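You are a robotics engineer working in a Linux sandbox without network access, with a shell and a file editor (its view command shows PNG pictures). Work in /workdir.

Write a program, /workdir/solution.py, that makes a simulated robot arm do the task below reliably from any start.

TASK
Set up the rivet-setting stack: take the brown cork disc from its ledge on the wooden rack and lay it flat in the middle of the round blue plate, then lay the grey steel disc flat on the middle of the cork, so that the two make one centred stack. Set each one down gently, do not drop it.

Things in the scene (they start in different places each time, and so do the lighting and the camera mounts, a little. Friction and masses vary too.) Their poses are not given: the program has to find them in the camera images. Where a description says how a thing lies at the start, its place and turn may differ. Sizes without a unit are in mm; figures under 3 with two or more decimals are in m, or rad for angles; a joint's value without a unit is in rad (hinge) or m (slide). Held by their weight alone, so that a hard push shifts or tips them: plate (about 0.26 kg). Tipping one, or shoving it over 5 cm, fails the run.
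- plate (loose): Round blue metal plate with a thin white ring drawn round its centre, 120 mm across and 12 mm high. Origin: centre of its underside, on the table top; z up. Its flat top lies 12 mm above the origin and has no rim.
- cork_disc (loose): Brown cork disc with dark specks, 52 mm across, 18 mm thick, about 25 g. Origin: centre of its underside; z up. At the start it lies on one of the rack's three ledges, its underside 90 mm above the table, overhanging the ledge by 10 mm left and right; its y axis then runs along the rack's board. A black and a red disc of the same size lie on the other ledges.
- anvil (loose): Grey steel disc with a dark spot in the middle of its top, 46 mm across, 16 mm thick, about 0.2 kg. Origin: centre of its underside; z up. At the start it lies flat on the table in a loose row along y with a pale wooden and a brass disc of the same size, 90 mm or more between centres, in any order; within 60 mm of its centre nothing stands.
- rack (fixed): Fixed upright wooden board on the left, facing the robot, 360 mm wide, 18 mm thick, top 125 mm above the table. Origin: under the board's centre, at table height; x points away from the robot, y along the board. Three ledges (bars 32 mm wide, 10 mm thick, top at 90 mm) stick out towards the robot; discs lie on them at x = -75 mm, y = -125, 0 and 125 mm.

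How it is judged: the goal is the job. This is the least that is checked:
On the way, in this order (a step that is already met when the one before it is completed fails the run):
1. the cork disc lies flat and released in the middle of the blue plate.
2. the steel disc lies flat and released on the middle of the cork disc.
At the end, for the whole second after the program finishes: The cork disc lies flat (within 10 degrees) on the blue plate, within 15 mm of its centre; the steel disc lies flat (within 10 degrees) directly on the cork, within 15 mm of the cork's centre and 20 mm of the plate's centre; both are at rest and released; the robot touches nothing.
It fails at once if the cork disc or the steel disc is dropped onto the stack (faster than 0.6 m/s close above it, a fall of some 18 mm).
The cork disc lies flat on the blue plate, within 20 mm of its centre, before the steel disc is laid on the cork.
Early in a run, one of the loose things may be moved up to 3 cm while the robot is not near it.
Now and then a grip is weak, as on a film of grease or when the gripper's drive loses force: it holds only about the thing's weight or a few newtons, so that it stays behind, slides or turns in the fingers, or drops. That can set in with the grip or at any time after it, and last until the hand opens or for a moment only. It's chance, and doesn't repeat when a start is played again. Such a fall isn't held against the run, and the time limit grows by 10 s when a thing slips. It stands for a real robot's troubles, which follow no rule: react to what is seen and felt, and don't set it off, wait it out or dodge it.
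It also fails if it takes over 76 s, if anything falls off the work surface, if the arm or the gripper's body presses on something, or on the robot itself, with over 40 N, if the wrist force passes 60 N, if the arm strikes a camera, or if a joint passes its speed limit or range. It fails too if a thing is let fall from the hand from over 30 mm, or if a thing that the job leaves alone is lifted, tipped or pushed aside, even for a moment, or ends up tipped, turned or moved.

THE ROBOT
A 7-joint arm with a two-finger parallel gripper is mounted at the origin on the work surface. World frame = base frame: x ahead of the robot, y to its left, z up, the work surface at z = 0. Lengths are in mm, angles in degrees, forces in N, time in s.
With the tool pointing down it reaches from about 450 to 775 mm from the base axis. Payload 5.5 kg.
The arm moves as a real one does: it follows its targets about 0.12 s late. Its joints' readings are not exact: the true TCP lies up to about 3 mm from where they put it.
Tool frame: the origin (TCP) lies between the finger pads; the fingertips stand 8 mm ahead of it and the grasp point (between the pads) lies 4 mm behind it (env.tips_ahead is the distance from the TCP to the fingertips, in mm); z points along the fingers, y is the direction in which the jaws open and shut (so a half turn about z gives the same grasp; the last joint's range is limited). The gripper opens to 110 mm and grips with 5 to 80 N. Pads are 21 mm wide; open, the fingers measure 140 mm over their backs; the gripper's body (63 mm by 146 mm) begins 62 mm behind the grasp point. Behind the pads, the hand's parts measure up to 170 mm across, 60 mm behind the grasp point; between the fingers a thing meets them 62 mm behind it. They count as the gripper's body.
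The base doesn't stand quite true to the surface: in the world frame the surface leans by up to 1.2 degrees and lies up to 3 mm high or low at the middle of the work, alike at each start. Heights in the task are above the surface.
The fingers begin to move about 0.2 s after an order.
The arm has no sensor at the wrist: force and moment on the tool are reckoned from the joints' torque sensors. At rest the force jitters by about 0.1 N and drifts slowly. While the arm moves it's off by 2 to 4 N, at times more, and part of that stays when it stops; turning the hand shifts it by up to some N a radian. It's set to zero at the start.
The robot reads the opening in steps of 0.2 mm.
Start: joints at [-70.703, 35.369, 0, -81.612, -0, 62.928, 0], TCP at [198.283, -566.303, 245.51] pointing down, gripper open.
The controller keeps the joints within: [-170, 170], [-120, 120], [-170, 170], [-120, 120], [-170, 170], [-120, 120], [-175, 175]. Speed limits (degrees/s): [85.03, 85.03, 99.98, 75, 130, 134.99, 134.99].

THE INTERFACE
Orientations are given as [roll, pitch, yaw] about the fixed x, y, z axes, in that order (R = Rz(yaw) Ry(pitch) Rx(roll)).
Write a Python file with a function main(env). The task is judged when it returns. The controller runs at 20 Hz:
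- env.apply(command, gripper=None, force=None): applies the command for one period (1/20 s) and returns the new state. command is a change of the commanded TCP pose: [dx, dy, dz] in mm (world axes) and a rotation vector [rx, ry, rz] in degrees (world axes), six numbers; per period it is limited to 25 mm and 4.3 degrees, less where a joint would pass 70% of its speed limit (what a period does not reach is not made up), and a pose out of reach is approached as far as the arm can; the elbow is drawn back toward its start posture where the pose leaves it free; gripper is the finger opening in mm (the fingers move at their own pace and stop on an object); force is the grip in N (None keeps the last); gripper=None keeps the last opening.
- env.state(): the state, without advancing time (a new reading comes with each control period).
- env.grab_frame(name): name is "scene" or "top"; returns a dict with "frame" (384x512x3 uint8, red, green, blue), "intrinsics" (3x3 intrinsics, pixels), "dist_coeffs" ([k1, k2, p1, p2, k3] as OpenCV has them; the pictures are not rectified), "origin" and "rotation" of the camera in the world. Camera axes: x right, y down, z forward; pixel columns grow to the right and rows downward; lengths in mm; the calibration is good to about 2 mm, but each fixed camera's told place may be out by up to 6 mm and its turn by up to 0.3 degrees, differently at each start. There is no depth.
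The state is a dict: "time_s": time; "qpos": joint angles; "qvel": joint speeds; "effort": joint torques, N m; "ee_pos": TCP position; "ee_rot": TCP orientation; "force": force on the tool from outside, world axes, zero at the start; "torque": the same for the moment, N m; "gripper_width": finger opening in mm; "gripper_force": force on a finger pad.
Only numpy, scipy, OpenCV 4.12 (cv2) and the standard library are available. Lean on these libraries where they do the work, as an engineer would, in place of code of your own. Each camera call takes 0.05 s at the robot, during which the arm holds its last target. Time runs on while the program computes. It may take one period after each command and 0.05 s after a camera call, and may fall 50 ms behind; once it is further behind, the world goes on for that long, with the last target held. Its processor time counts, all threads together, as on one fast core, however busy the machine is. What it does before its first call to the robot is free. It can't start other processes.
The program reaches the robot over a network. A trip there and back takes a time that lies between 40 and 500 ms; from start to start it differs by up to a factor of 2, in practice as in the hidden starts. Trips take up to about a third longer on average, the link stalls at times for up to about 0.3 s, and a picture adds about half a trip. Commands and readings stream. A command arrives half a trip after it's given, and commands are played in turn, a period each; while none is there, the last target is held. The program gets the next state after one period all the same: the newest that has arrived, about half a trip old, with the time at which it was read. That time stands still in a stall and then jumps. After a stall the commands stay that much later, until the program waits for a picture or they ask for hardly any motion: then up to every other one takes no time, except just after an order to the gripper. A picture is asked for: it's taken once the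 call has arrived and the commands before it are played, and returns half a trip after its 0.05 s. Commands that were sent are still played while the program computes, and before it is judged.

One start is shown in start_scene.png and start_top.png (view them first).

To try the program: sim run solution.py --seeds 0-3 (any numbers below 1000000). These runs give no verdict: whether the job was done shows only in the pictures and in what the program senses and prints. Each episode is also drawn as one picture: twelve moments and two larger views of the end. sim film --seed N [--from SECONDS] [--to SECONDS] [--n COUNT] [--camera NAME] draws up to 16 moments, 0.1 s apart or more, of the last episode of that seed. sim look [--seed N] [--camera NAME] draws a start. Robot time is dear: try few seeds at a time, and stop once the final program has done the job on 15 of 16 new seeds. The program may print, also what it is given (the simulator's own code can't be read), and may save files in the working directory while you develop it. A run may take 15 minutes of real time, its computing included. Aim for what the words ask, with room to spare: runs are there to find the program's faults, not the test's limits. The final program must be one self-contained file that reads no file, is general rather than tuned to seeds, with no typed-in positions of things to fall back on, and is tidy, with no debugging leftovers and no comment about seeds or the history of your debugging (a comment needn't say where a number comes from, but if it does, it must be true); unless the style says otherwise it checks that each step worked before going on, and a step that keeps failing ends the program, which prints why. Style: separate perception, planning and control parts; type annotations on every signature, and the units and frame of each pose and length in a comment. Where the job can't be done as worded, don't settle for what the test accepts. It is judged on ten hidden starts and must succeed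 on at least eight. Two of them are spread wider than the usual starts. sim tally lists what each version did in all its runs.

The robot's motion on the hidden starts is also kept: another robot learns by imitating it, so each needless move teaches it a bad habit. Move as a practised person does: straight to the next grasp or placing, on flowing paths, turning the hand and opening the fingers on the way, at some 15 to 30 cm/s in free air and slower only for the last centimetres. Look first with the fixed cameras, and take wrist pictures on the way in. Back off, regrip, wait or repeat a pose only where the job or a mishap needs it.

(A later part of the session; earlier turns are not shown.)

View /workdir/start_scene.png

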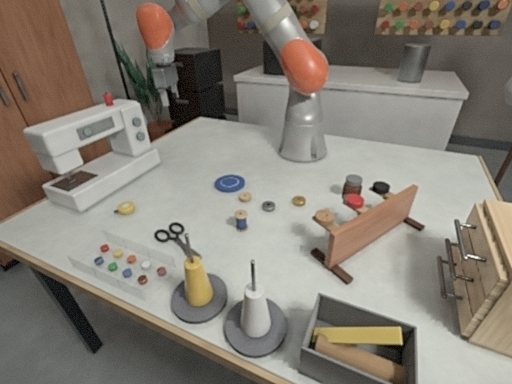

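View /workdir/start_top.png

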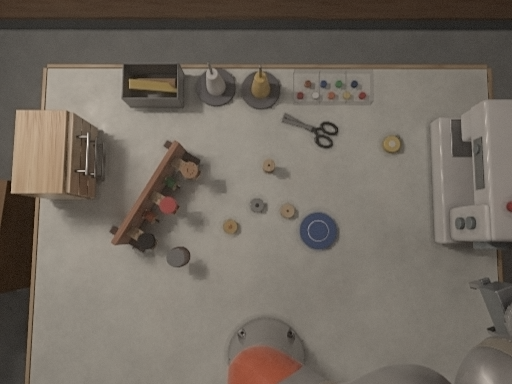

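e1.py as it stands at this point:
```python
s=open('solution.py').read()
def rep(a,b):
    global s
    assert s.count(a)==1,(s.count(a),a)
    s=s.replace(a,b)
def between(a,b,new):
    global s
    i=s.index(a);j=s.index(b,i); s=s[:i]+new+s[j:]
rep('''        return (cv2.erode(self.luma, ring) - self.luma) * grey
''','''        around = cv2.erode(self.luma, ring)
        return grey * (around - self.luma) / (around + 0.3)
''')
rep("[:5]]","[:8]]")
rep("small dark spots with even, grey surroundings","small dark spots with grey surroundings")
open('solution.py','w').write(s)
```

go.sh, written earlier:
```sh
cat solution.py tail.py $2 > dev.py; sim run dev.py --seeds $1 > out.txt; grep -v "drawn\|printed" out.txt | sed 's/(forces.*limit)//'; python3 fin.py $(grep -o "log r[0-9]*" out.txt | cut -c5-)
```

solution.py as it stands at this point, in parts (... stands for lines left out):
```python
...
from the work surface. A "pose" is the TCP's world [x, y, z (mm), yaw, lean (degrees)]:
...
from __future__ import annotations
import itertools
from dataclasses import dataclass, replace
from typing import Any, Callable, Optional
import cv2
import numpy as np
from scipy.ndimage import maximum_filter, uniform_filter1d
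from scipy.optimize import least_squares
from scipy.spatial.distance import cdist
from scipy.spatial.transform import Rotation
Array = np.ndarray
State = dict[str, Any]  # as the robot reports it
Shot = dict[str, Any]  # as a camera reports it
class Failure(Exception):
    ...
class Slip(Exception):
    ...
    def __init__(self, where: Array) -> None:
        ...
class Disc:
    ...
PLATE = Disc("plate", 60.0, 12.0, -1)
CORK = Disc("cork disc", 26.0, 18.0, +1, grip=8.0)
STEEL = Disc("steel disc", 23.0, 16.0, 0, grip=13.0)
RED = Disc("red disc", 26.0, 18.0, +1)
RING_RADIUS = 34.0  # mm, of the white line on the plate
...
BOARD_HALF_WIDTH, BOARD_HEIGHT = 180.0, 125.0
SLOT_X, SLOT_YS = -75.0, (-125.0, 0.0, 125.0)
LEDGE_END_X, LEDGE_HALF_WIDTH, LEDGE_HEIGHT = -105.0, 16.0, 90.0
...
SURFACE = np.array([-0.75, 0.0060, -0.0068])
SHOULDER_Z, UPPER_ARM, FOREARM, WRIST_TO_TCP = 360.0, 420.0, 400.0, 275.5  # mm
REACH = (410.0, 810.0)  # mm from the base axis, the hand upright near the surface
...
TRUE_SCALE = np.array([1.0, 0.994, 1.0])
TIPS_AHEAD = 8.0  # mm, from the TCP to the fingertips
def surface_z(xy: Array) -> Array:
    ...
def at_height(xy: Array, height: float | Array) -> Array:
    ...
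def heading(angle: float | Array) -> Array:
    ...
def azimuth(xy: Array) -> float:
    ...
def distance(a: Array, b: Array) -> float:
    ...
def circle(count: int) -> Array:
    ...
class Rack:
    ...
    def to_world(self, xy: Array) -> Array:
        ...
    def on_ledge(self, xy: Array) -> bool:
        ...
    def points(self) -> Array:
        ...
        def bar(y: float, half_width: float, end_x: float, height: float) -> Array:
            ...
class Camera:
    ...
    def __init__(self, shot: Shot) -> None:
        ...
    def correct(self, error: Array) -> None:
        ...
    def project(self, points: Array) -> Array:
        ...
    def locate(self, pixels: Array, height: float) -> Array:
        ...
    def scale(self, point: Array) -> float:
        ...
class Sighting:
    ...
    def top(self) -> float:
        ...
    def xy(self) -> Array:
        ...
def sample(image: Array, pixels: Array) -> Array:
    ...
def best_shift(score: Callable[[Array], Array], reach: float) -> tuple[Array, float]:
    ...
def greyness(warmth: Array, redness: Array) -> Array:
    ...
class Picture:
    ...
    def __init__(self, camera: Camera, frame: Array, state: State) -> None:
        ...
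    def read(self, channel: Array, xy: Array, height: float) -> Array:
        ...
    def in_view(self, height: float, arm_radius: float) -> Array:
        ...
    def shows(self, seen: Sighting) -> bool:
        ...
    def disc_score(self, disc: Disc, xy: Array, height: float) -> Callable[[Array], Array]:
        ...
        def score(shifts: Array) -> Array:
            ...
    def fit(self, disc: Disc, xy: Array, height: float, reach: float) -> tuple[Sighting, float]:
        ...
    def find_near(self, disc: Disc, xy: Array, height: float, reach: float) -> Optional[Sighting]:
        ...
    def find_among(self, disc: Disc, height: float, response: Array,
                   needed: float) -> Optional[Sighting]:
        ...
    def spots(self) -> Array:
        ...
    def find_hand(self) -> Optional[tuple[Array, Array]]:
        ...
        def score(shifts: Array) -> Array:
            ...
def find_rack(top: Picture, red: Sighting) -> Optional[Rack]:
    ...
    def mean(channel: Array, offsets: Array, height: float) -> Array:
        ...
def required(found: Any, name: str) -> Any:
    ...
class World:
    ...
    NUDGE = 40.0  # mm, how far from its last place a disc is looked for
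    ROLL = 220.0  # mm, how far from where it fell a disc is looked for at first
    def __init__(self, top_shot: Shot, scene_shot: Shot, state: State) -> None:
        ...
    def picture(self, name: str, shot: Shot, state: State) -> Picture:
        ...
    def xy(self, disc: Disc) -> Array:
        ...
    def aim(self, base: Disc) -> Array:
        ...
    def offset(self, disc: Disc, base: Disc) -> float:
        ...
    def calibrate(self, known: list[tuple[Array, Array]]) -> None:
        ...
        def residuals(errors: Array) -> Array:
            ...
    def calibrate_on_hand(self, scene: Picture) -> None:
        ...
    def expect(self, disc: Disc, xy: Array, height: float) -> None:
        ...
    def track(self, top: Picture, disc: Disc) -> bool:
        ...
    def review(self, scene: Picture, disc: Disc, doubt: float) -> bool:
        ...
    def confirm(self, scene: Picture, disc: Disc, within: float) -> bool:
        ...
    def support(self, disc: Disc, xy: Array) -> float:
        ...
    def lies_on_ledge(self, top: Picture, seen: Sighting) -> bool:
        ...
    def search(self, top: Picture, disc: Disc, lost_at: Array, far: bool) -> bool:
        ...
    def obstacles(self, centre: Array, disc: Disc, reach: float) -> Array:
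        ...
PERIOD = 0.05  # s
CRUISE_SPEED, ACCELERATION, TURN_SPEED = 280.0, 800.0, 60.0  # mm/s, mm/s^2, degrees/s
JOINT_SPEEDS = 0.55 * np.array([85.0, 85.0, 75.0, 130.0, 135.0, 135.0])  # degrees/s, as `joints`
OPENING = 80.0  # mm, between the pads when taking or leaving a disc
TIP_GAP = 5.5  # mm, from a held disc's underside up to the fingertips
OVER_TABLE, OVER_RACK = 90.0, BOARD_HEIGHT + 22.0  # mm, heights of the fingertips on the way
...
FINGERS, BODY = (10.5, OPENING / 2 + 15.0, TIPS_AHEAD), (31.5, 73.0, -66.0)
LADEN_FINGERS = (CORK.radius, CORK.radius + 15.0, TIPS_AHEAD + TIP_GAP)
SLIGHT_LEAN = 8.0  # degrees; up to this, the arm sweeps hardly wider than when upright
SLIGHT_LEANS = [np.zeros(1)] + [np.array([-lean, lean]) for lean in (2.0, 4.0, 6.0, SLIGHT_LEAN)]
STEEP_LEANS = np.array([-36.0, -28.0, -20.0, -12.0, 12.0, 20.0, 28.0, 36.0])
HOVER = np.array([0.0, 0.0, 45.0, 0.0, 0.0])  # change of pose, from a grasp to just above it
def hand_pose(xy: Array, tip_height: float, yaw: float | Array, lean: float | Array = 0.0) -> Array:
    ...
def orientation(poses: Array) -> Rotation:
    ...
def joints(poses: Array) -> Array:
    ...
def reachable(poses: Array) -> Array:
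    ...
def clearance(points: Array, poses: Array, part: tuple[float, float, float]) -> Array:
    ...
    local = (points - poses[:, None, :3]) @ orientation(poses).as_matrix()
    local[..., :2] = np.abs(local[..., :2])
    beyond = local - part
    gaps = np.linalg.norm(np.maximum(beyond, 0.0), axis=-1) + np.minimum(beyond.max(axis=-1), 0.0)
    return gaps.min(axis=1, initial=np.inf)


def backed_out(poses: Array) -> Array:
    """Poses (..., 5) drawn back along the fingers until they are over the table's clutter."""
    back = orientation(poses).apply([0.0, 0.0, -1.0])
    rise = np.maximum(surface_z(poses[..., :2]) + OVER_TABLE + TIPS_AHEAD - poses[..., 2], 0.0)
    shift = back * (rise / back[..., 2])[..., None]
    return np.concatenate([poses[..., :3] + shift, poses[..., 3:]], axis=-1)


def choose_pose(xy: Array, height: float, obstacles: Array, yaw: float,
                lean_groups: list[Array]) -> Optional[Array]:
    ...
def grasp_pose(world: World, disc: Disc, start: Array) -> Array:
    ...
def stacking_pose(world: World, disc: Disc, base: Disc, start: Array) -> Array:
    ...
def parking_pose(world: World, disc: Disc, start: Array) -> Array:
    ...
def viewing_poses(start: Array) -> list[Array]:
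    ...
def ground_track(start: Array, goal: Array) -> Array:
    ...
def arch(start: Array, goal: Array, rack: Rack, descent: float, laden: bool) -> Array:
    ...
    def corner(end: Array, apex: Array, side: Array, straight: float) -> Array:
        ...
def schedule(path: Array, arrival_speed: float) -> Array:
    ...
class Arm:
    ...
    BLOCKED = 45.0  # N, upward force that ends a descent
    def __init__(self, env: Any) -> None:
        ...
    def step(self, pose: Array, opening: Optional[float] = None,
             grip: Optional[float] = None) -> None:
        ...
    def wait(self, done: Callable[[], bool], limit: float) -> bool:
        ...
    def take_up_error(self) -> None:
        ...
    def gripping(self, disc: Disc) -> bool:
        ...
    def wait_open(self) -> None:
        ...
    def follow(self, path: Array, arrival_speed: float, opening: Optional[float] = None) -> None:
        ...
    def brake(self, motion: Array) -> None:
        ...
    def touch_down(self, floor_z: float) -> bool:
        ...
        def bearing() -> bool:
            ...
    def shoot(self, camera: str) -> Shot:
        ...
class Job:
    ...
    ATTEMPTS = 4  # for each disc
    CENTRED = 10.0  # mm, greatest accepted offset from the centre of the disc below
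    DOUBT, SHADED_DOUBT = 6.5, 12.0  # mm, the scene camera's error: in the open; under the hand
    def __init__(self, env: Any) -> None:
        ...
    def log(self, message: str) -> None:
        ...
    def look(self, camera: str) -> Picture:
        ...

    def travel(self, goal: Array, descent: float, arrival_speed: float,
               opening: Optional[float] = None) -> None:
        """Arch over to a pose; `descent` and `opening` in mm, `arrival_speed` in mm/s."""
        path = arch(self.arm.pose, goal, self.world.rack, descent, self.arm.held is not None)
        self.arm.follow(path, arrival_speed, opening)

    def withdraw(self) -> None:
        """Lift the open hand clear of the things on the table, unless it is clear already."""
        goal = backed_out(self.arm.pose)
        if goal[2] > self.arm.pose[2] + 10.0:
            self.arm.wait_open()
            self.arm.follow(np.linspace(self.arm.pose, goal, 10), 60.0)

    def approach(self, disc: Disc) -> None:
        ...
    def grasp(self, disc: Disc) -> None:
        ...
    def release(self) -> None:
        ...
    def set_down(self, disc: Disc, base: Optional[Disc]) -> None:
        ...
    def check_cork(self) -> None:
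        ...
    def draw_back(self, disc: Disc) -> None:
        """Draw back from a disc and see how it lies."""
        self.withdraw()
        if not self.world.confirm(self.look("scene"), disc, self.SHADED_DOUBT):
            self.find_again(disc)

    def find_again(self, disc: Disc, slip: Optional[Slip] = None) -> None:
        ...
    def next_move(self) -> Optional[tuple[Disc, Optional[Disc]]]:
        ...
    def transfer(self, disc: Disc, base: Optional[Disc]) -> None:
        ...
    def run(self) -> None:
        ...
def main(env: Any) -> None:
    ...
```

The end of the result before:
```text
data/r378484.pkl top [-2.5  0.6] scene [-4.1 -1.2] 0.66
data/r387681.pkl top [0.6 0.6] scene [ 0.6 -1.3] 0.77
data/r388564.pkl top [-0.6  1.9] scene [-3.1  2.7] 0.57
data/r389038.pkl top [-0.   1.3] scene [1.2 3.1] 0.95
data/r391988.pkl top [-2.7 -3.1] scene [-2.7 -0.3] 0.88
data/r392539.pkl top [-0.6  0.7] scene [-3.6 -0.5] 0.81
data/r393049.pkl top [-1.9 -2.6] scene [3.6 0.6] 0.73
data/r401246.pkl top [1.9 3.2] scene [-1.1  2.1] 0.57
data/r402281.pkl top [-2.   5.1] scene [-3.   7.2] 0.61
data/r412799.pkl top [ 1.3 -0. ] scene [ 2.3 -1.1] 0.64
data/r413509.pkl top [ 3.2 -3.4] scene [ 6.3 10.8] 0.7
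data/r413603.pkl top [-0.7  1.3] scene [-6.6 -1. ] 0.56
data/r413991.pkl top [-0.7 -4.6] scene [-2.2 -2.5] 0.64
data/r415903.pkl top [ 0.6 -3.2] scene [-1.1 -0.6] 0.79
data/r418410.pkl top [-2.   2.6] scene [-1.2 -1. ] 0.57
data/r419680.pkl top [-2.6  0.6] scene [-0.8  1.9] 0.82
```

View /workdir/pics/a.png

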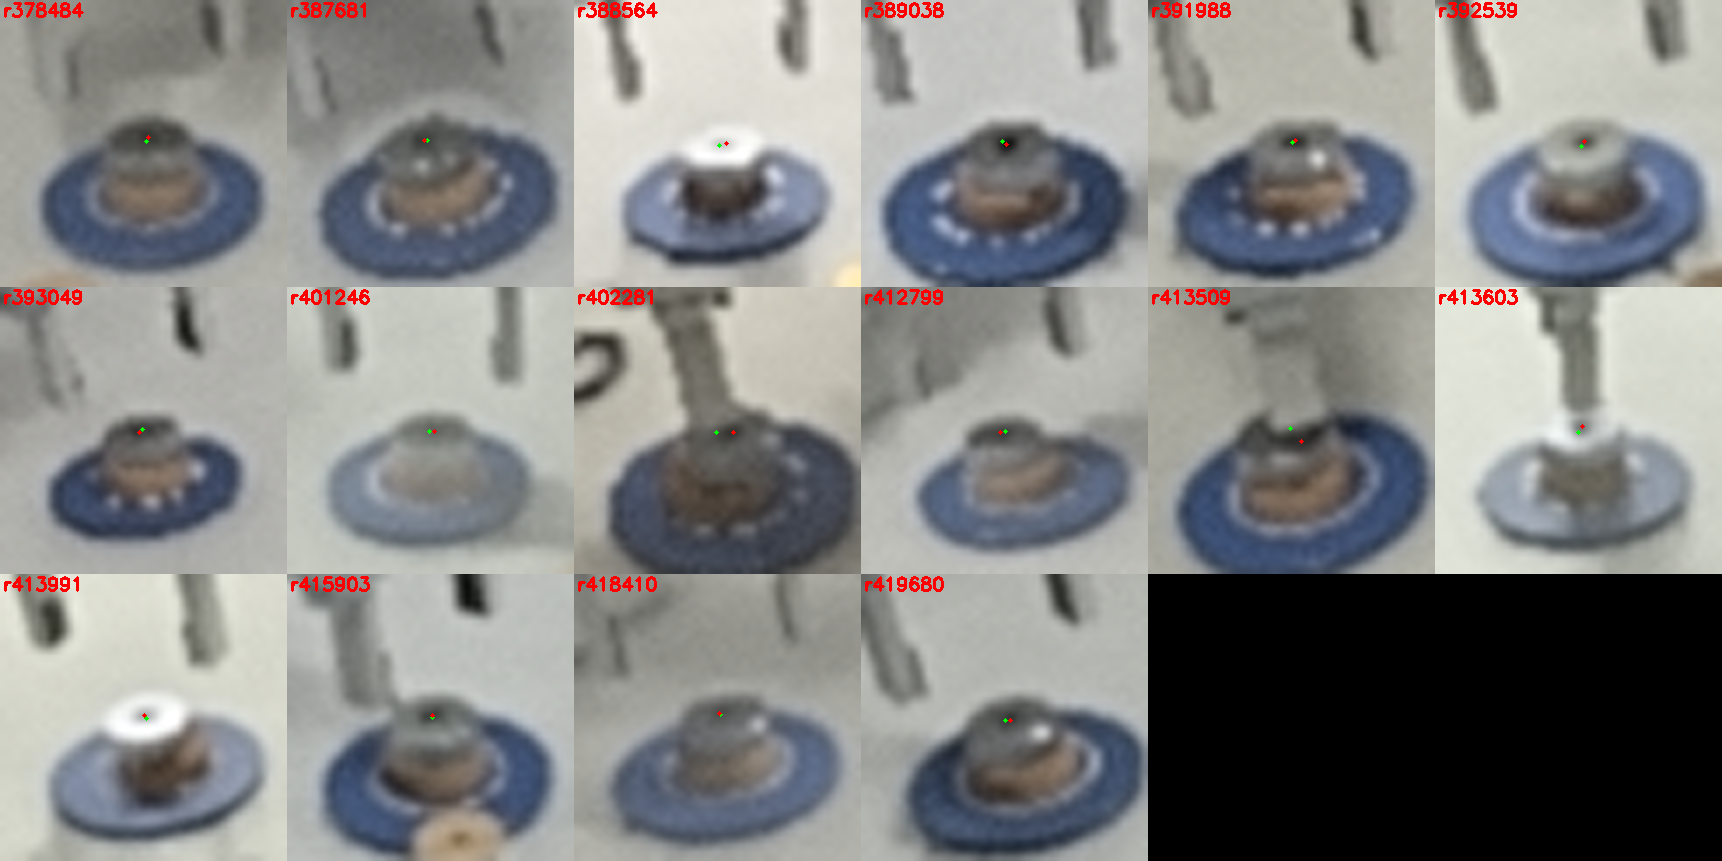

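```bash
cd /workdir && cat ed.py - > e1.py <<'E'
rep('''def backed_out(poses: Array) -> Array:
    """Poses (..., 5) drawn back along the fingers until they are over the table's clutter."""''','''def backed_out(poses: Array, tip_height: float = OVER_TABLE) -> Array:
    """Poses (..., 5) drawn back along the fingers until their tips are `tip_height` mm up."""''')
rep("surface_z(poses[..., :2]) + OVER_TABLE + TIPS_AHEAD - poses","surface_z(poses[..., :2]) + tip_height + TIPS_AHEAD - poses")
rep('''    def withdraw(self) -> None:
        """Lift the open hand clear of the things on the table, unless it is clear already."""
        goal = backed_out(self.arm.pose)''','''    def withdraw(self, tip_height: float = OVER_TABLE) -> None:
        """Lift the open hand until the fingertips are `tip_height` mm up, unless they are."""
        goal = backed_out(self.arm.pose, tip_height)''')
rep('''        """Draw back from a disc and see how it lies."""
        self.withdraw()''','''        """Draw back from a disc until the fingers don't hide it, and see how it lies."""
        self.withdraw(max(OVER_TABLE, self.world.seen[disc].top + 65.0))''')
open('solution.py','w').write(s)
E
python3 e1.py; awk 'length>100' solution.py; md5sum solution.py; sim run solution.py --seeds 200-203
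```

```text
a31520ce9f69db1d9e76f84ad4b6f06e  solution.py
seed 200: ran (19.23 s, 0.08 s of it while the program computed)
  peaks (forces smoothed over 0.04 s; joint_speed as a share of its limit): {'wrist_N': 21.7, 'joint_speed': 0.55}
  printed:
      9.8 s  laid the cork disc on the plate
     16.3 s  laid the steel disc on the cork disc
     17.9 s  the stack stands
seed 201: ran (18.03 s, 0.09 s of it while the program computed)
  peaks (forces smoothed over 0.04 s; joint_speed as a share of its limit): {'wrist_N': 26.68, 'joint_speed': 0.42}
  printed:
      9.2 s  laid the cork disc on the plate
     15.3 s  laid the steel disc on the cork disc
     16.7 s  the stack stands
seed 202: ran (18.84 s, 0.09 s of it while the program computed)
  peaks (forces smoothed over 0.04 s; joint_speed as a share of its limit): {'wrist_N': 26.2, 'joint_speed': 0.42}
  printed:
      9.4 s  laid the cork disc on the plate
     16.1 s  laid the steel disc on the cork disc
     17.5 s  the stack stands
seed 203: ran (17.7 s, 0.09 s of it while the program computed)
  peaks (forces smoothed over 0.04 s; joint_speed as a share of its limit): {'wrist_N': 17.17, 'joint_speed': 0.42}
  printed:
      8.0 s  laid the cork disc on the plate
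     14.6 s  laid the steel disc on the cork disc
     16.4 s  the stack stands
seed 200 drawn, picture: /workdir/pics/film_59_200.png
seed 201 drawn, picture: /workdir/pics/film_59_201.png
seed 202 drawn, picture: /workdir/pics/film_59_202.png
seed 203 drawn, picture: /workdir/pics/film_59_203.png
4 run
```

View /workdir/pics/film_59_200.png

```bash
cd /workdir && sim run solution.py --seeds 204-207
```

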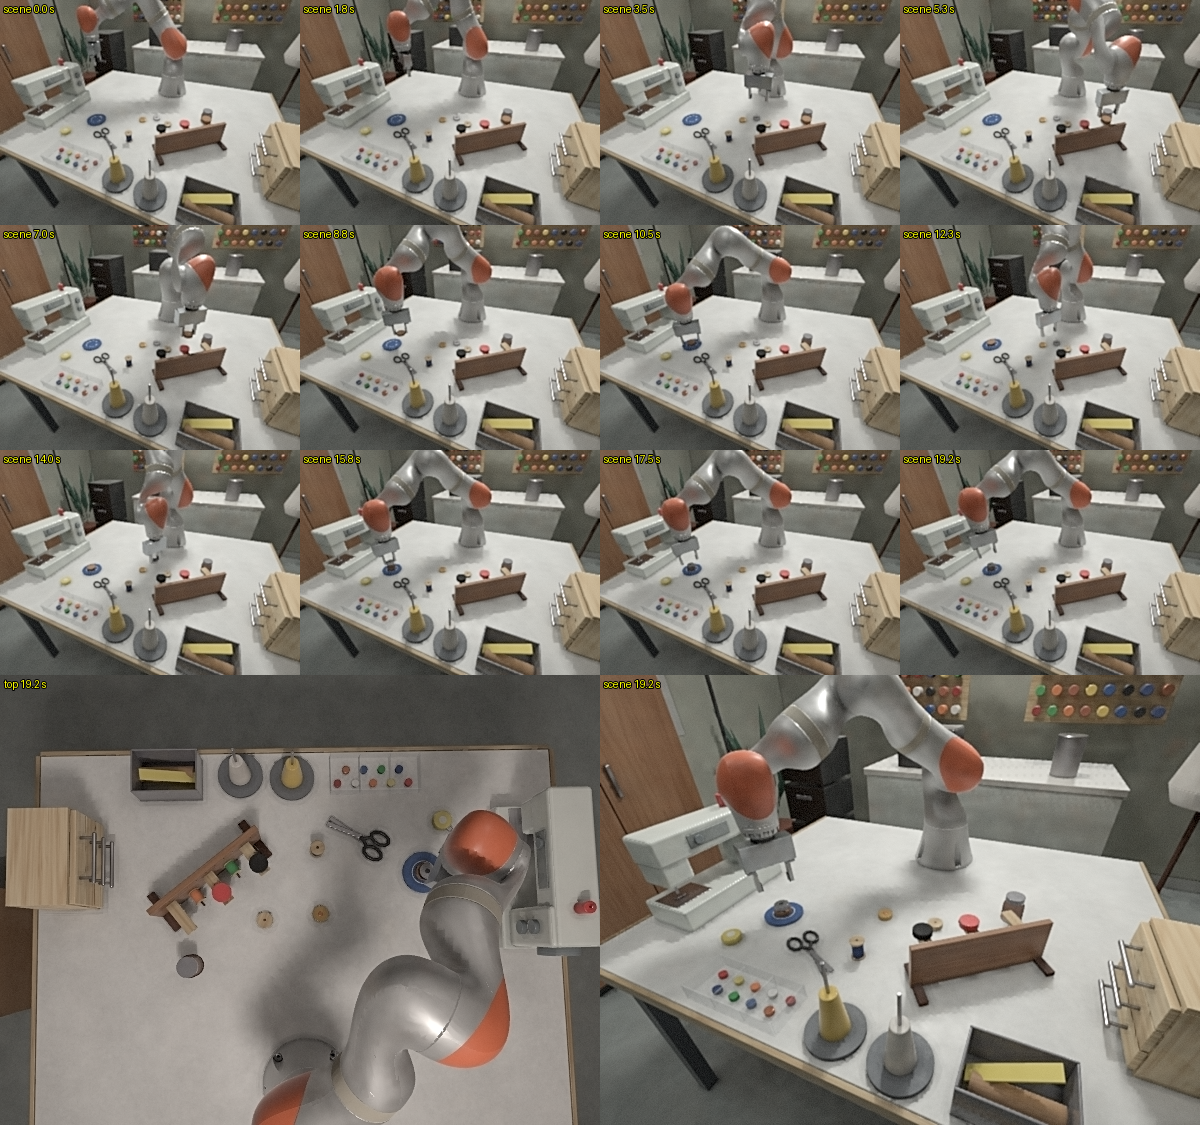

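```text
seed 204: ran (9.81 s, 0.07 s of it while the program computed)
  peaks (forces smoothed over 0.04 s; joint_speed as a share of its limit): {'wrist_N': 17.48, 'joint_speed': 0.39}
  printed:
      7.9 s  laid the cork disc on the plate
    Stopped: the hand can't get at the steel disc.
seed 205: ran (20.29 s, 0.08 s of it while the program computed)
  peaks (forces smoothed over 0.04 s; joint_speed as a share of its limit): {'wrist_N': 24.16, 'joint_speed': 0.42}
  printed:
     10.5 s  laid the cork disc on the plate
     17.5 s  laid the steel disc on the cork disc
     18.9 s  the stack stands
seed 206: ran (23.99 s, 0.09 s of it while the program computed)
  peaks (forces smoothed over 0.04 s; joint_speed as a share of its limit): {'wrist_N': 14.77, 'joint_speed': 0.55}
  printed:
      8.2 s  laid the cork disc on the plate
     12.8 s  the steel disc slipped from the fingers
     21.2 s  laid the steel disc on the cork disc
     22.6 s  the stack stands
seed 207: ran (18.68 s, 0.08 s of it while the program computed)
  peaks (forces smoothed over 0.04 s; joint_speed as a share of its limit): {'wrist_N': 29.21, 'joint_speed': 0.4}
  printed:
      9.9 s  laid the cork disc on the plate
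     15.9 s  laid the steel disc on the cork disc
     17.3 s  the stack stands
seed 204 drawn, picture: /workdir/pics/film_63_204.png
seed 205 drawn, picture: /workdir/pics/film_63_205.png
seed 206 drawn, picture: /workdir/pics/film_63_206.png
seed 207 drawn, picture: /workdir/pics/film_63_207.png
4 run
```

View /workdir/pics/film_63_204.png

```bash
cd /workdir && sh go.sh 204; cat t3.py
```

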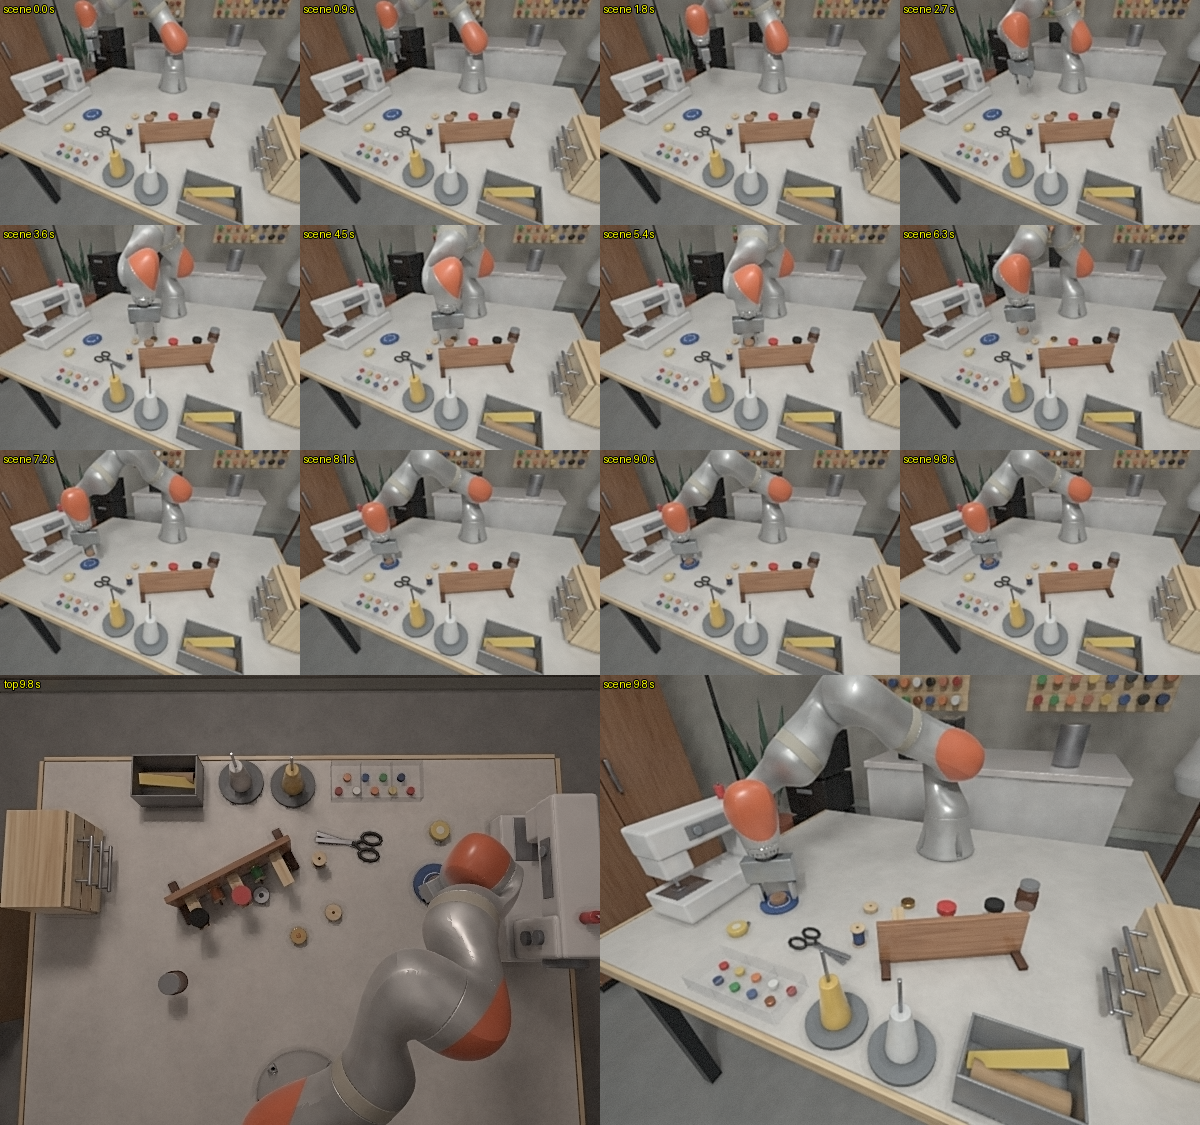

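```text
seed 204: ran (9.81 s, 0.07 s of it while the program computed)
  peaks : {'wrist_N': 17.48, 'joint_speed': 0.39}
         rack 28 pairs 3 [ 576.3 -363.5] [598.2  42. ] [549.4 107.2]
         hand [-6.2 -1. ]
         4.0 scn cork disc ok [-2.7 -1.1] 0.57
         5.0 top plate ok [  1.2 -20.3] 1.25
         touch True at [-0.2] cmd -1.0 F 6.2 pose [ 571.3 -385.2   29.8  207.6    0. ]
      7.9 s  laid the cork disc on the plate
         8.3 top steel disc ok [-0.6  0.6] 1.22
         8.5 scn plate ok [ 0.5 -1.4] 0.51
         8.5 scn cork disc ok [2.  1.7] 0.65
    Stopped the hand can't get at the steel disc
         log r386379
1 run
import pickle,glob,time,numpy as np,cv2
import solution as S
np.set_printoptions(suppress=True,precision=1,linewidth=200)
rng=np.random.default_rng(0);bad=0;n=0;fails=[];steep=0;tmax=0
def chk(tag,w,a,b,ds,laden,skip=False):
    global bad
    p=S.schedule(S.arch(a,b,w.rack,ds,laden),20);R=w.rack.points();J=S.joints(p)
    f=S.clearance(R,p,(10.5,38,8) if laden else S.FINGERS).min();bd=S.clearance(R,p,S.BODY).min()
    acc=np.linalg.norm(np.diff(p[:,:3],2,axis=0),axis=1).max()*400
    if J[:,2].min()<-119.3 or J[:,2].max()>-10 or abs(J[:,5]).max()>172 or (not skip and f<4) or bd<2 or acc>2600 or len(p)>110:
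        bad+=1;print(tag,a,b,'elbow',J[:,2].min().round(1),'q6',J[:,4].min().round(1),'q7',abs(J[:,5]).max().round(),'f',round(f,1),'b',round(bd,1),'acc',round(acc),'T',len(p)/20)
for f in sorted(glob.glob('data/p*.pkl')):
  d=pickle.load(open(f,'rb'));w=S.World(d['top'],d['scene'],d['s']);s0=dict(w.seen)
  for k in range(14):
    w.seen=dict(s0);n+=1
    st=np.r_[d['s']['ee_pos'],109.3,0]
    w.expect(S.PLATE,w.xy(S.PLATE)+rng.normal(size=2)*18,0)
    if k%2: 
        P=w.rack.points();P=P[P[:,2]>75][:,:2];dd=P-w.xy(S.STEEL);j=np.argmin(np.linalg.norm(dd,axis=1));m=np.linalg.norm(dd[j]);sh=dd[j]/m*(m-rng.uniform(10,45))
    else: sh=30*S.heading(rng.uniform(0,360))
    w.expect(S.STEEL,w.xy(S.STEEL)+sh,0)
    try:
        g=S.grasp_pose(w,S.CORK,st);chk('toCork',w,st,g+S.HOVER,0,False);chk('down',w,g+S.HOVER,g,27,False,True)
        c=S.stacking_pose(w,S.CORK,S.PLATE,g);chk('toPlate',w,g,c,25,True,True);w.expect(S.CORK,w.xy(S.PLATE),12)
        t=time.process_time();g=S.grasp_pose(w,S.STEEL,c);tmax=max(tmax,time.process_time()-t);chk('toSteel',w,c,g,27,False)
        if abs(g[4])>8:
            steep+=1;t=time.process_time();a=S.parking_pose(w,S.STEEL,g);tmax=max(tmax,time.process_time()-t);chk('park',w,g,a,25,True);w.expect(S.STEEL,a[:2],0);b=S.backed_out(a)
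            g=S.grasp_pose(w,S.STEEL,b);chk('regrasp',w,b,g,27,False);assert abs(g[4])<=8
        c=S.stacking_pose(w,S.STEEL,S.CORK,g);chk('toStack',w,g,c,25,True)
    except S.Failure as e: print('FAIL',e,w.xy(S.STEEL),w.xy(S.PLATE),k%2 and m-np.linalg.norm(sh))
print(n,bad,steep,tmax)
Traceback (most recent call last):
  File "/workdir/fin.py", line 16, in <module>
    cv2.imwrite('pics/a.png',np.vstack([np.hstack(ims[i:i+4]) for i in range(0,len(ims),4)]))
                             ~~~~~~~~~^^^^^^^^^^^^^^^^^^^^^^^^^^^^^^^^^^^^^^^^^^^^^^^^^^^^^^
ValueError: need at least one array to concatenate
```

```bash
cd /workdir && cat > t21.py <<'E'
import pickle,glob,numpy as np,solution as S,cv2
np.set_printoptions(suppress=True,precision=1,linewidth=200)
def loc(w,xy): return S.heading(w.rack.yaw+np.array([0,90.]))@(xy-w.rack.origin)
R=[]
for f in sorted(glob.glob('data/p*.pkl')):
    d=pickle.load(open(f,'rb'));w=S.World(d['top'],d['scene'],d['s']);R.append(np.r_[loc(w,w.xy(S.STEEL)),w.rack.yaw,w.rack.origin,w.xy(S.STEEL)])
for fn in sorted(glob.glob('data/r*.pkl')):
    L,F=pickle.load(open(fn,'rb'));w=S.World(F[0][1],F[1][1],F[1][2]);R.append(np.r_[loc(w,w.xy(S.STEEL)),w.rack.yaw,w.rack.origin,w.xy(S.STEEL)])
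R=np.array(R);print(R[np.argsort(-R[:,0])])
L,F=pickle.load(open('data/r386379.pkl','rb'));w=S.World(F[0][1],F[1][1],F[1][2]);w.calibrate_on_hand(w.picture('scene',*F[2][1:]))
print(loc(w,w.xy(S.STEEL)),w.rack.cork_y)
fr=F[-2][1]['frame'];c=w.cameras['top'];u,v=w.seen[S.STEEL].pixel.astype(int);k=9
im=cv2.resize(np.clip(fr[v-50:v+50,u-50:u+50,::-1]*1.6,0,255).astype('uint8'),None,fx=k,fy=k,interpolation=cv2.INTER_CUBIC);im2=im.copy()
for p in c.project(w.rack.points()): cv2.circle(im2,((p-[u-50,v-50]+.5)*k).astype(int).tolist(),2,(0,255,0),-1)
cv2.imwrite('pics/a.png',np.hstack([im,im2]))
xy=w.xy(S.STEEL);ob=w.obstacles(xy,S.STEEL,200.)
for lean in (0,12,20,28,36,44,52,60,-12,-20,-28,-36,-44,-52,-60):
    yaws=np.arange(60,330,3.);P=S.hand_pose(xy,5.5,yaws,lean*1.)
    rf,rb=(S.clearance(ob,P,p) for p in (S.FINGERS,S.BODY));room=np.minimum(rf,rb);ok=S.reachable(P)&S.reachable(S.backed_out(P))
    i=np.argmax(room);j=np.argmax(np.where(ok,room,-99))
    print(lean,'any',yaws[i],rf[i].round(1),rb[i].round(1),S.joints(P[i:i+1])[0],'| ok',ok[j],yaws[j],rf[j].round(1),rb[j].round(1))
E
python3 t21.py
```

View /workdir/pics/a.png

```text
[[ -86.9  -45.    27.6  605.5  187.3  549.4  107.2]
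 [-134.  -222.7   23.4  557.5  312.7  523.    55. ]
 [-134.  -222.7   23.4  557.5  312.7  523.    55. ]
 [-137.4 -158.9   16.7  578.9  223.2  492.9   31.5]
 [-137.6 -159.    18.3  542.   207.4  461.4   13.1]
 [-144.1 -129.4   26.2  566.6  182.4  494.4    2.6]
 [-144.8  -10.    38.5  573.3  234.9  466.3  137. ]
 [-144.8  -10.    38.5  573.3  234.9  466.3  137. ]
 [-149.4   52.3   25.8  536.5  232.4  379.3  214.5]
 [-154.7  -22.8   50.3  639.4  253.   558.2  119.4]
 [-157.   -43.2   41.2  646.8  264.9  557.1  129. ]
 [-188.2  -40.6   46.1  552.3  209.6  451.    45.8]
 [-188.2  -40.6   46.1  552.3  209.6  451.    45.8]
 [-190.2  104.9   48.   648.7  265.7  443.4  194.4]
 [-201.1 -131.8   59.4  515.9  325.6  527.1   85.4]
 [-201.1 -131.8   59.4  515.9  325.6  527.1   85.4]
 [-203.2   30.4   43.7  672.4  299.   504.6  180.5]
 [-206.1  -93.2   60.9  587.3  373.8  568.5  148.4]
 [-215.8  -63.8   23.   610.6  206.6  437.    63.5]
 [-225.9   -5.6   62.6  575.8  372.2  476.8  169. ]
 [-227.1 -110.6   44.9  585.1  180.3  502.4  -58.5]
 [-227.1 -110.6   44.9  585.1  180.3  502.4  -58.5]
 [-266.6   56.9   59.   579.3  393.8  393.3  194.4]
 [-266.8  -95.    48.3  610.6  299.4  503.8   37.1]
 [-270.5 -136.4   39.4  618.3  259.6  496.   -17.6]
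 [-270.5 -136.4   39.4  618.3  259.6  496.   -17.6]
 [-284.  -111.    23.7  637.5  250.5  422.    34.7]
 [-284.  -111.    23.7  637.5  250.5  422.    34.7]
 [-345.3 -197.    41.7  668.3  301.9  541.7  -74.9]
 [-345.3 -197.    41.7  668.3  301.9  541.7  -74.9]
 [-379.  -144.7   41.7  668.4  283.4  481.9  -76.9]
 [-466.3 -269.1   57.6  582.7  369.9  560.2 -168.1]]
[-87.1 -45. ] -125.0
0 any 285.0 -8.7 -10.6 [ 11.1  51.4 -94.4  -0.   34.2 -93.9] | ok True 285.0 -8.7 -10.6
12 any 300.0 -4.1 2.9 [   5.6   53.6  -90.2   16.3   42.4 -127. ] | ok True 300.0 -4.1 2.9
20 any 306.0 -10.5 -10.7 [   2.9   56.6  -85.    21.4   51.6 -138.5] | ok True 306.0 -10.5 -10.7
28 any 207.0 2.5 -6.5 [   6.3   47.5 -115.   132.6   13.  -151.8] | ok True 225.0 0.7 -15.5
36 any 207.0 10.8 -2.7 [   4.7   49.2 -119.   148.6   25.4 -169.6] | ok True 234.0 -5.6 -18.7
44 any 207.0 18.7 4.9 [   2.9   52.4 -121.9  153.1   38.8 -176.2] | ok True 240.0 -3.0 -17.0
52 any 207.0 26.2 14.9 [   1.2   56.8 -123.5  154.3   52.2  179.9] | ok True 117.0 -0.4 -19.9
60 any 207.0 33.1 22.9 [  -0.4   62.2 -123.7  154.    65.3  177. ] | ok True 258.0 0.7 -20.3
-12 any 120.0 -4.1 2.9 [  5.6  53.6 -90.2  16.3  42.4  53. ] | ok True 120.0 -4.1 2.9
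-20 any 126.0 -10.5 -10.7 [  2.9  56.6 -85.   21.4  51.6  41.5] | ok True 126.0 -10.5 -10.7
-28 any 204.0 -8.9 -20.3 [ 13.5  65.9 -66.3  -5.1  75.4  -8. ] | ok True 204.0 -8.9 -20.3
-36 any 60.0 -7.9 -21.6 [  -4.2   51.8 -108.8   86.9   32.    34.5] | ok True 60.0 -7.9 -21.6
-44 any 60.0 -3.0 -17.0 [  -7.6   54.6 -109.6   95.2   40.2   23. ] | ok True 60.0 -3.0 -17.0
-52 any 60.0 4.0 -15.0 [ -10.7   58.3 -109.5   99.5   48.9   15.4] | ok True 60.0 4.0 -15.0
-60 any 60.0 14.6 -6.7 [ -13.4   62.6 -108.4  101.4   57.8   10.2] | ok True 60.0 14.6 -6.7
```

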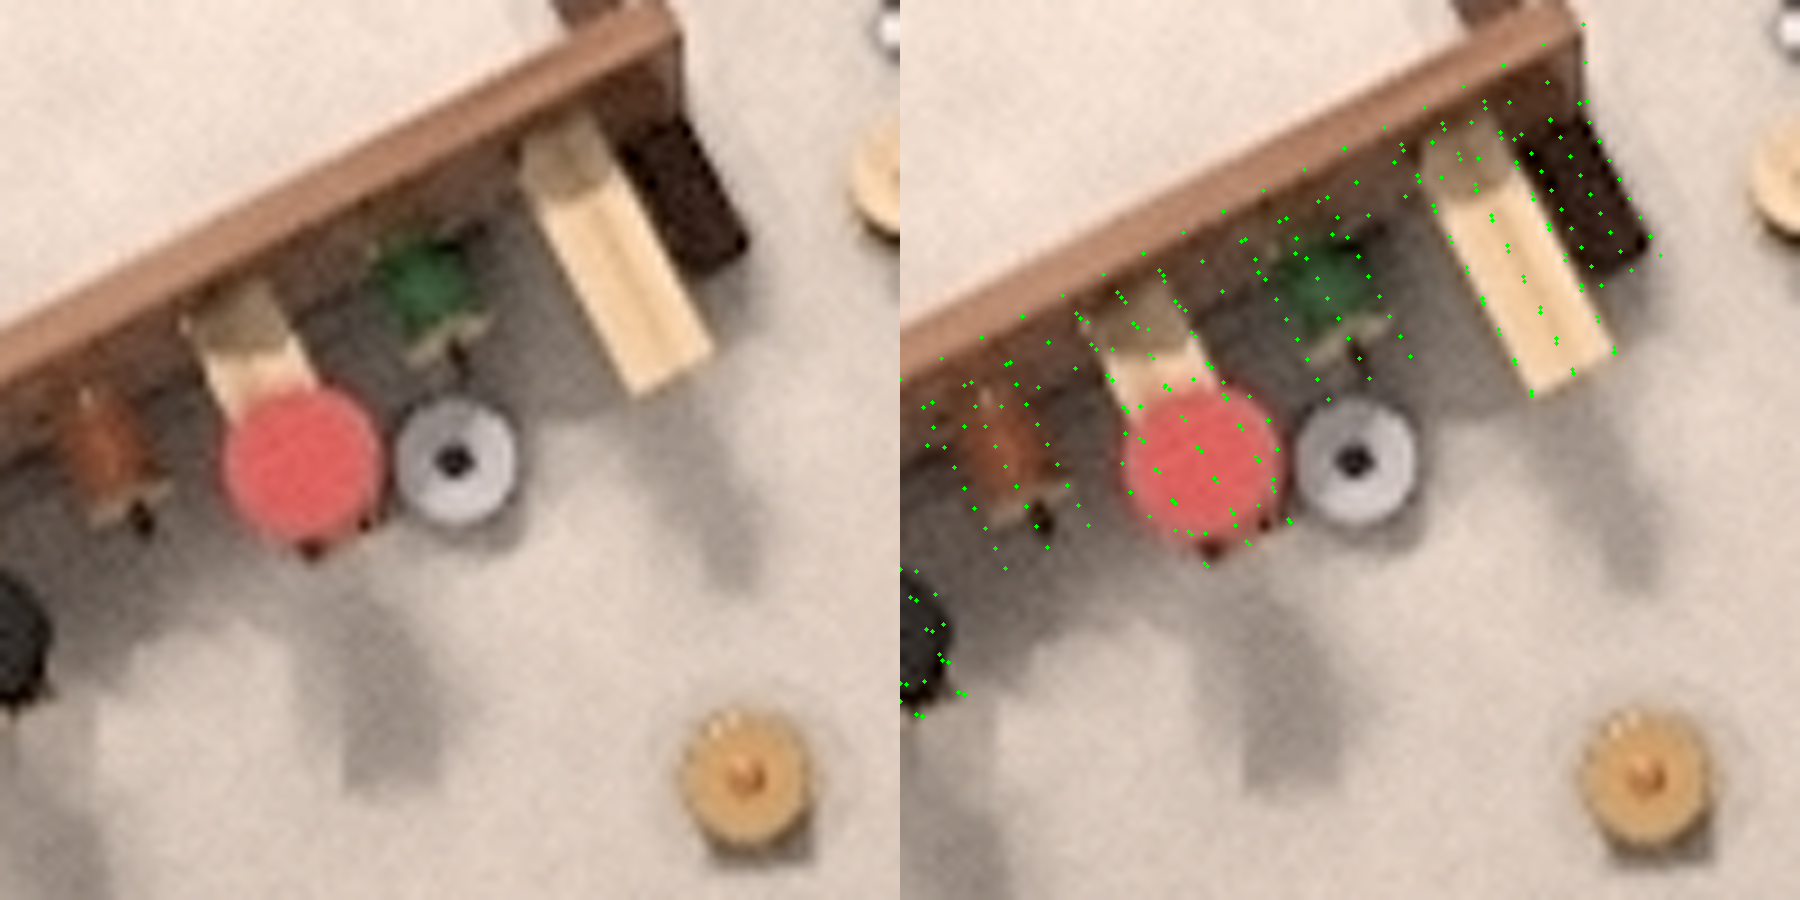

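```bash
cd /workdir && cat > t22.py <<'E'
import pickle,numpy as np,solution as S,itertools
from dataclasses import replace
np.set_printoptions(suppress=True,precision=1,linewidth=250)
def pts(r):
    def bar(y,hw,ex,h): return np.array(list(itertools.product(np.linspace(-9.,ex,9),y+hw*np.array([-1,0,1]),[h])))
    parts=[np.linspace([-9.,-180,h],[-9.,180,h],25) for h in (10.,70.,125)]
    for y in S.SLOT_YS:
        parts+=[bar(y,16,-105,90-h) for h in (0.,10.)]
        if y!=r.cork_y: parts.append(np.c_[[-75,y]+26*S.circle(16),np.full(16,108)])
    for s in(-1,1): parts+=[bar(s*62.5,17,-61,70),[[-72,s*62.5,60]],bar(s*165,12,-72,12)]
    p=np.vstack(parts);return S.at_height(r.to_world(p[:,:2]),p[:,2])
for org,yaw,cy in (((605,187),27.6,-125.),((605,187),27.6,125.),((620,280),50,0.)):
  r=S.Rack(np.array(org,float),yaw,cy);ob=pts(r)
  for name,offs,leans in (('now',[0],[0,-4,4,-8,8,*S.STEEP_LEANS]),('new',[0,-11,11],np.r_[-36,np.arange(-28,29,4.),36])):
    print(org,yaw,cy,name);ys=np.arange(-190,191,15.);print('    ',' '.join('%4d'%y for y in ys))
    for x in (-80,-90,-100,-110,-120,-130):
        row=[]
        for y in ys:
            xy=r.to_world(np.array([x,y]));o=ob[np.linalg.norm(ob[:,:2]-xy,axis=1)<150]
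            yaws=180+S.azimuth(xy)+np.arange(-117,118,6.);P=S.hand_pose(xy,5.5,*np.meshgrid(yaws,np.array(leans,float))).reshape(-1,5)
            P=np.vstack([P+np.c_[d*S.heading(P[:,3]+90),np.zeros((len(P),3))] for d in offs])
            P=P[S.reachable(P)&S.reachable(S.backed_out(P))]
            row.append(np.min([S.clearance(o,P,p) for p in (S.FINGERS,S.BODY,(23,14,13))],axis=0).max() if len(P) else -99)
        print('%4d'%x,' '.join('%4d'%min(v,30) for v in row))
E
python3 t22.py
```

```text
(605, 187) 27.6 -125.0 now
     -190 -175 -160 -145 -130 -115 -100  -85  -70  -55  -40  -25  -10    5   20   35   50   65   80   95  110  125  140  155  170  185
 -80    1   -3   -4   -3   -1   -5   -5   -5   -5   -5   -5   -6   -6   -6   -5   -5   -5   -5   -5   -5   -7   -2   -4   -4   -3   -1
 -90    5    2    1    1    1   -4   -4   -4   -3   -3   -3   -2   -1   -5   -4   -3   -3   -5   -2   -4   -5   -2    3   -1    1    2
-100   10    8    8    6    5    1   -4   -3   -3   -3   -3    1    2   -2   -4   -3   -3   -3   -2   -3   -4   -1    5    0    5    7
-110   16   14   13   13   13    8    2   -2   -2   -2   -2    2    8    4   -1   -1   -2   -2   -2   -1   -1    0    5    5    9   15
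-120   25   22   21   21   18   17   11    2    1    0    0   10   11    9    0    1    0   -1    1    3    3    2    4    9   18   22
-130   30   30   30   30   28   27   16    8    8    6    6   14   19   16    6    5    3    3    2    9    6    9    8   12   23   30
(605, 187) 27.6 -125.0 new
     -190 -175 -160 -145 -130 -115 -100  -85  -70  -55  -40  -25  -10    5   20   35   50   65   80   95  110  125  140  155  170  185
 -80    4    0   -2    0    0   -3   -4   -3   -3   -3   -3   -2   -5   -6   -5   -3   -3   -4   -3   -4   -4   -2    3   -1   -1    2
 -90    8    4    3    2    1   -3   -2   -3   -3   -3   -3   -1    0   -5   -3   -2   -3   -5   -2   -3   -5   -2    5   -1    1    6
-100   14    9    8    9    6    1   -1   -1   -3   -2    0    3    5   -1   -1   -1   -3   -3   -2   -1    0   -1    6    1    5   12
-110   21   17   15   14   13    9    6    2    0    0    4    9   12    4    0    2    0   -1    0    0    0    2    5    5   12   19
-120   29   26   24   23   21   17   11    7    4    4    8   15   20   11    4    6    4    4    3    8    3    6    6   13   18   27
-130   30   30   30   30   28   27   21   13    8    8   11   21   27   16    8   12    4    4    6   12   10   11   15   17   25   30
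(605, 187) 27.6 125.0 now
     -190 -175 -160 -145 -130 -115 -100  -85  -70  -55  -40  -25  -10    5   20   35   50   65   80   95  110  125  140  155  170  185
 -80    1   -3   -4   -3   -1   -5   -5   -5   -5   -5   -5   -6   -6   -6   -5   -5   -5   -5   -4   -5   -3   -2   -4   -4   -3   -1
 -90    5    2    1    1    1   -4   -4   -4   -4   -3   -3   -2   -1   -5   -4   -3   -3   -2   -2   -4   -3   -2    3   -1    1    2
-100   10    8    8    6    5    1   -4   -4   -4   -3   -3    1    2   -2   -2   -3   -3   -2   -2   -3   -3   -1    5    0    5    7
-110   16   14   13   13   13    8    2   -2   -2   -3   -2    2    8    4    0   -1   -2   -2   -2   -1   -1    0    5    5    9   15
-120   25   22   21   21   18   17   11    0    0   -1    0   10   11    9    3    1    0    1    2    3    3    2    4    9   18   22
-130   30   30   30   30   28   27   16    8    8    6    6   14   19   16    6    7    4    3    4    9    6    9    8   12   23   30
(605, 187) 27.6 125.0 new
     -190 -175 -160 -145 -130 -115 -100  -85  -70  -55  -40  -25  -10    5   20   35   50   65   80   95  110  125  140  155  170  185
 -80    4    0   -2    0    0   -5   -4   -3   -3   -3   -3   -2   -5   -6   -3   -3   -3   -3   -3   -4   -3   -2    3   -1   -1    2
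 -90    8    4    3    2    1   -3   -2   -3   -3   -3   -3   -1    0   -1   -1   -2   -3   -2   -2   -3   -3   -2    5   -1    1    6
-100   14    9    8    9    6    1   -1   -1   -3   -3    0    3    5    0    0   -1   -2   -2   -2   -1    0   -1    6    1    5   12
-110   21   17   15   14   13    9    6    1   -1    0    4    9   12    4    3    2    0    0    2    1    0    2    5    5   12   19
-120   29   26   24   23   21   17   11    7    4    4    8   15   20   11    6    7    5    4    4    8    3    6    6   13   18   27
-130   30   30   30   30   28   27   21   13    8    6   11   21   27   16    8   12    9    9    7   12   10   11   15   17   25   30
(620, 280) 50 0.0 now
     -190 -175 -160 -145 -130 -115 -100  -85  -70  -55  -40  -25  -10    5   20   35   50   65   80   95  110  125  140  155  170  185
 -80    1   -3   -4   -2   -1   -4   -4   -4   -6   -5   -4   -4   -5   -4   -4   -5   -4   -5   -5   -4   -5   -2   -3   -4   -3   -1
 -90    5    2    1    0    0   -1    1   -2   -1   -1   -1    1   -1   -1   -3   -3   -3   -4   -2   -2    0   -1    3   -1   -1    2
-100   10    8    8    7    8    8    9    5    5    6    8    9    8    7    1    0   -1   -3   -2    0    8    0    4    0    1    8
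-110   16   14   14   15   17   17   17   16   14   16   17   17   17   14   11    7    0    0   -2    3   10    8    4    1    8   14
-120   25   23   23   23   25   25   25   26   25   25   26   25   24   24   17   13    7    5    0    7   16   17    5    4   14   22
-130   30   30   30   30   30   30   30   30   30   30   30   30   30   30   27   22   13    9    7    9   20   23   13   11   21   30
(620, 280) 50 0.0 new
     -190 -175 -160 -145 -130 -115 -100  -85  -70  -55  -40  -25  -10    5   20   35   50   65   80   95  110  125  140  155  170  185
 -80    4    0   -2   -1   -1   -4   -2   -2   -2   -3   -3   -2   -3   -4   -3   -3   -3   -4   -3   -2   -4   -2    3   -1   -1    2
 -90    8    4    3    0    0   -1    4    2   -1   -1    2    3   -1   -1   -3   -2   -2   -4   -2    4    0   -1    4   -1   -1    5
-100   14    9    9    9    8    8   12    7    6    7    8   11    8    7    5    0   -1   -2    0    4    8    1    4    0    1   10
-110   21   16   15   17   17   17   19   16   15   16   17   19   17   16   11    8    6    1    1   12   16    8    4    2    8   18
-120   29   25   24   25   25   25   26   26   25   26   27   26   25   24   21   18   12   10    6   16   22   17    8    7   15   25
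-130   30   30   30   30   30   30   30   30   30   30   30   30   30   30   30   23   22   15   10   20   28   23   15   13   21   30
```

```bash
cd /workdir && python3 - <<'E'
s=open('t22.py').read()
s=s[:s.index("for org,yaw,cy in")]+'''
for org,yaw,cy in (((605,187),27.6,-125.),((560,200),20,125.),((620,280),50,0.)):
  r=S.Rack(np.array(org,float),yaw,cy);ob=pts(r)
  for name,leans in (('press',np.r_[-36,-28,-20,-12,0,12,20,28,36]),):
    print(org,yaw,cy,name);ys=np.arange(-190,191,15.);print('    ',' '.join('%4d'%y for y in ys))
    for x in (-70,-80,-90,-100,-110,-120):
        row=[];lr=[]
        for y in ys:
            xy=r.to_world(np.array([x,y]));o=ob[np.linalg.norm(ob[:,:2]-xy,axis=1)<150]
            yaws=180+S.azimuth(xy)+np.arange(-117,118,6.)
            P=np.vstack([S.hand_pose(xy+14*S.heading(yaw+180+a),16,*np.meshgrid(yaws,np.array(leans,float))).reshape(-1,5) for a in (-60,0,60)])
            E=P+np.r_[-(x+150)*S.heading(yaw),0,0,0]
            P=P[S.reachable(P)&S.reachable(S.backed_out(P))&S.reachable(S.backed_out(E))]
            v=np.min([S.clearance(o,P,p) for p in ((10.5,15,8),S.BODY)],axis=0) if len(P) else [-99];row.append(np.max(v));lr.append(P[np.argmax(v),4] if len(P) else 0)
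        print('%4d'%x,' '.join('%4d'%min(v,30) for v in row))
        if x==-90: print('lean',' '.join('%4d'%v for v in lr))
'''
open('t23.py','w').write(s)
E
python3 t23.py
```

```text
(605, 187) 27.6 -125.0 press
     -190 -175 -160 -145 -130 -115 -100  -85  -70  -55  -40  -25  -10    5   20   35   50   65   80   95  110  125  140  155  170  185
 -70   20   12    9    8    8    4    5    2    0   -2    0    3    2   -1    0    1   -2   -2    0    1   -1    4    7    6    9   17
 -80   23   16   15   12    9    6    9    8    7    6    7    4    3    0    2    2    1    4    3    3    0    7   11   11   12   20
 -90   27   23   21   19   14    8    9    9    7    8    9    7    4    4    1    4    4    3    3    3    0   11   14   19   19   23
lean  -36   36   36  -36  -36   20   20   12  -12  -20  -20  -20  -28  -36   20  -12    0    0  -12  -12  -20   36  -36  -36  -36   36
-100   30   30   29   25   19   13    9    9    8    8    9    7    5    5    5    3    4    4    3    3    3   15   21   28   28   28
-110   30   30   30   30   27   21   14    9    7    9    9    8   10   13    7    2    4    4    4    3    7   18   30   30   30   30
-120   30   30   30   30   30   29   21   14   12   11   10   15   16   18   12    4    3    4    3    6   10   22   30   30   30   30
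(560, 200) 20 125.0 press
     -190 -175 -160 -145 -130 -115 -100  -85  -70  -55  -40  -25  -10    5   20   35   50   65   80   95  110  125  140  155  170  185
 -70   20   12    6    5    5   -3   -3    0   -1   -1    0   -2   -2   -1    2    2    0   -1    0    3    2    8    7    6    9   17
 -80   23   16   13   11    7    1    0    0    2    3    2    0   -1    0    4    6    7    6    5    6    6   10   12   12   13   20
 -90   27   20   19   19   14    6    1    1    4    3    3    1    0    2    6    8   10    9    9    8    8   13   16   19   20   24
lean  -36   36  -36   36   36  -36   20  -12    0  -12  -12  -20  -28  -28   28  -12  -12   12    0  -20  -20   36  -36   36  -36   36
-100   30   28   28   24   18   10    1    2    3    4    3    2    0    5    7    8   10   10    9    8    8   15   22   28   28   30
-110   30   30   30   30   24   13    4    3    4    3    3    2    0    6    7    9   10   10    9    8   11   21   30   30   30   30
-120   30   30   30   30   30   17    9    3    4    2    2    2    5    7    7    8   10   10    9    8   14   25   30   30   30   30
(620, 280) 50 0.0 press
     -190 -175 -160 -145 -130 -115 -100  -85  -70  -55  -40  -25  -10    5   20   35   50   65   80   95  110  125  140  155  170  185
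 -70   19   12    9    7    4    2    4    2    2    1    2    4    3    3    5    4    0   -2    1    1    0    1    5    6    8   17
 -80   23   17   15   13    9    9   10    8    9    9    8    8    9    6    8    7    5    4    6    5    4    5    7    9    9   18
 -90   27   23   21   19   16   15   16   14   14   15   10   13   15   12    9    9    8    7    7    9    5    6   12   18   18   20
lean  -36   36  -36  -36   36   36   36   36   36   36   36   36   36   36   36  -20  -12   12   12  -20  -28  -36  -36  -36  -28   36
-100   30   30   29   25   24   24   23   22   22   23   18   19   23   19   13   10    8    8    8    9    9   10   21   22   27   28
-110   30   30   30   30   30   30   30   30   30   28   27   27   30   28   20   16   10    9    8   10   13   18   22   30   30   30
-120   30   30   30   30   30   30   30   30   30   30   30   30   30   30   29   25   17   11   11   16   20   25   24   30   30   30
```

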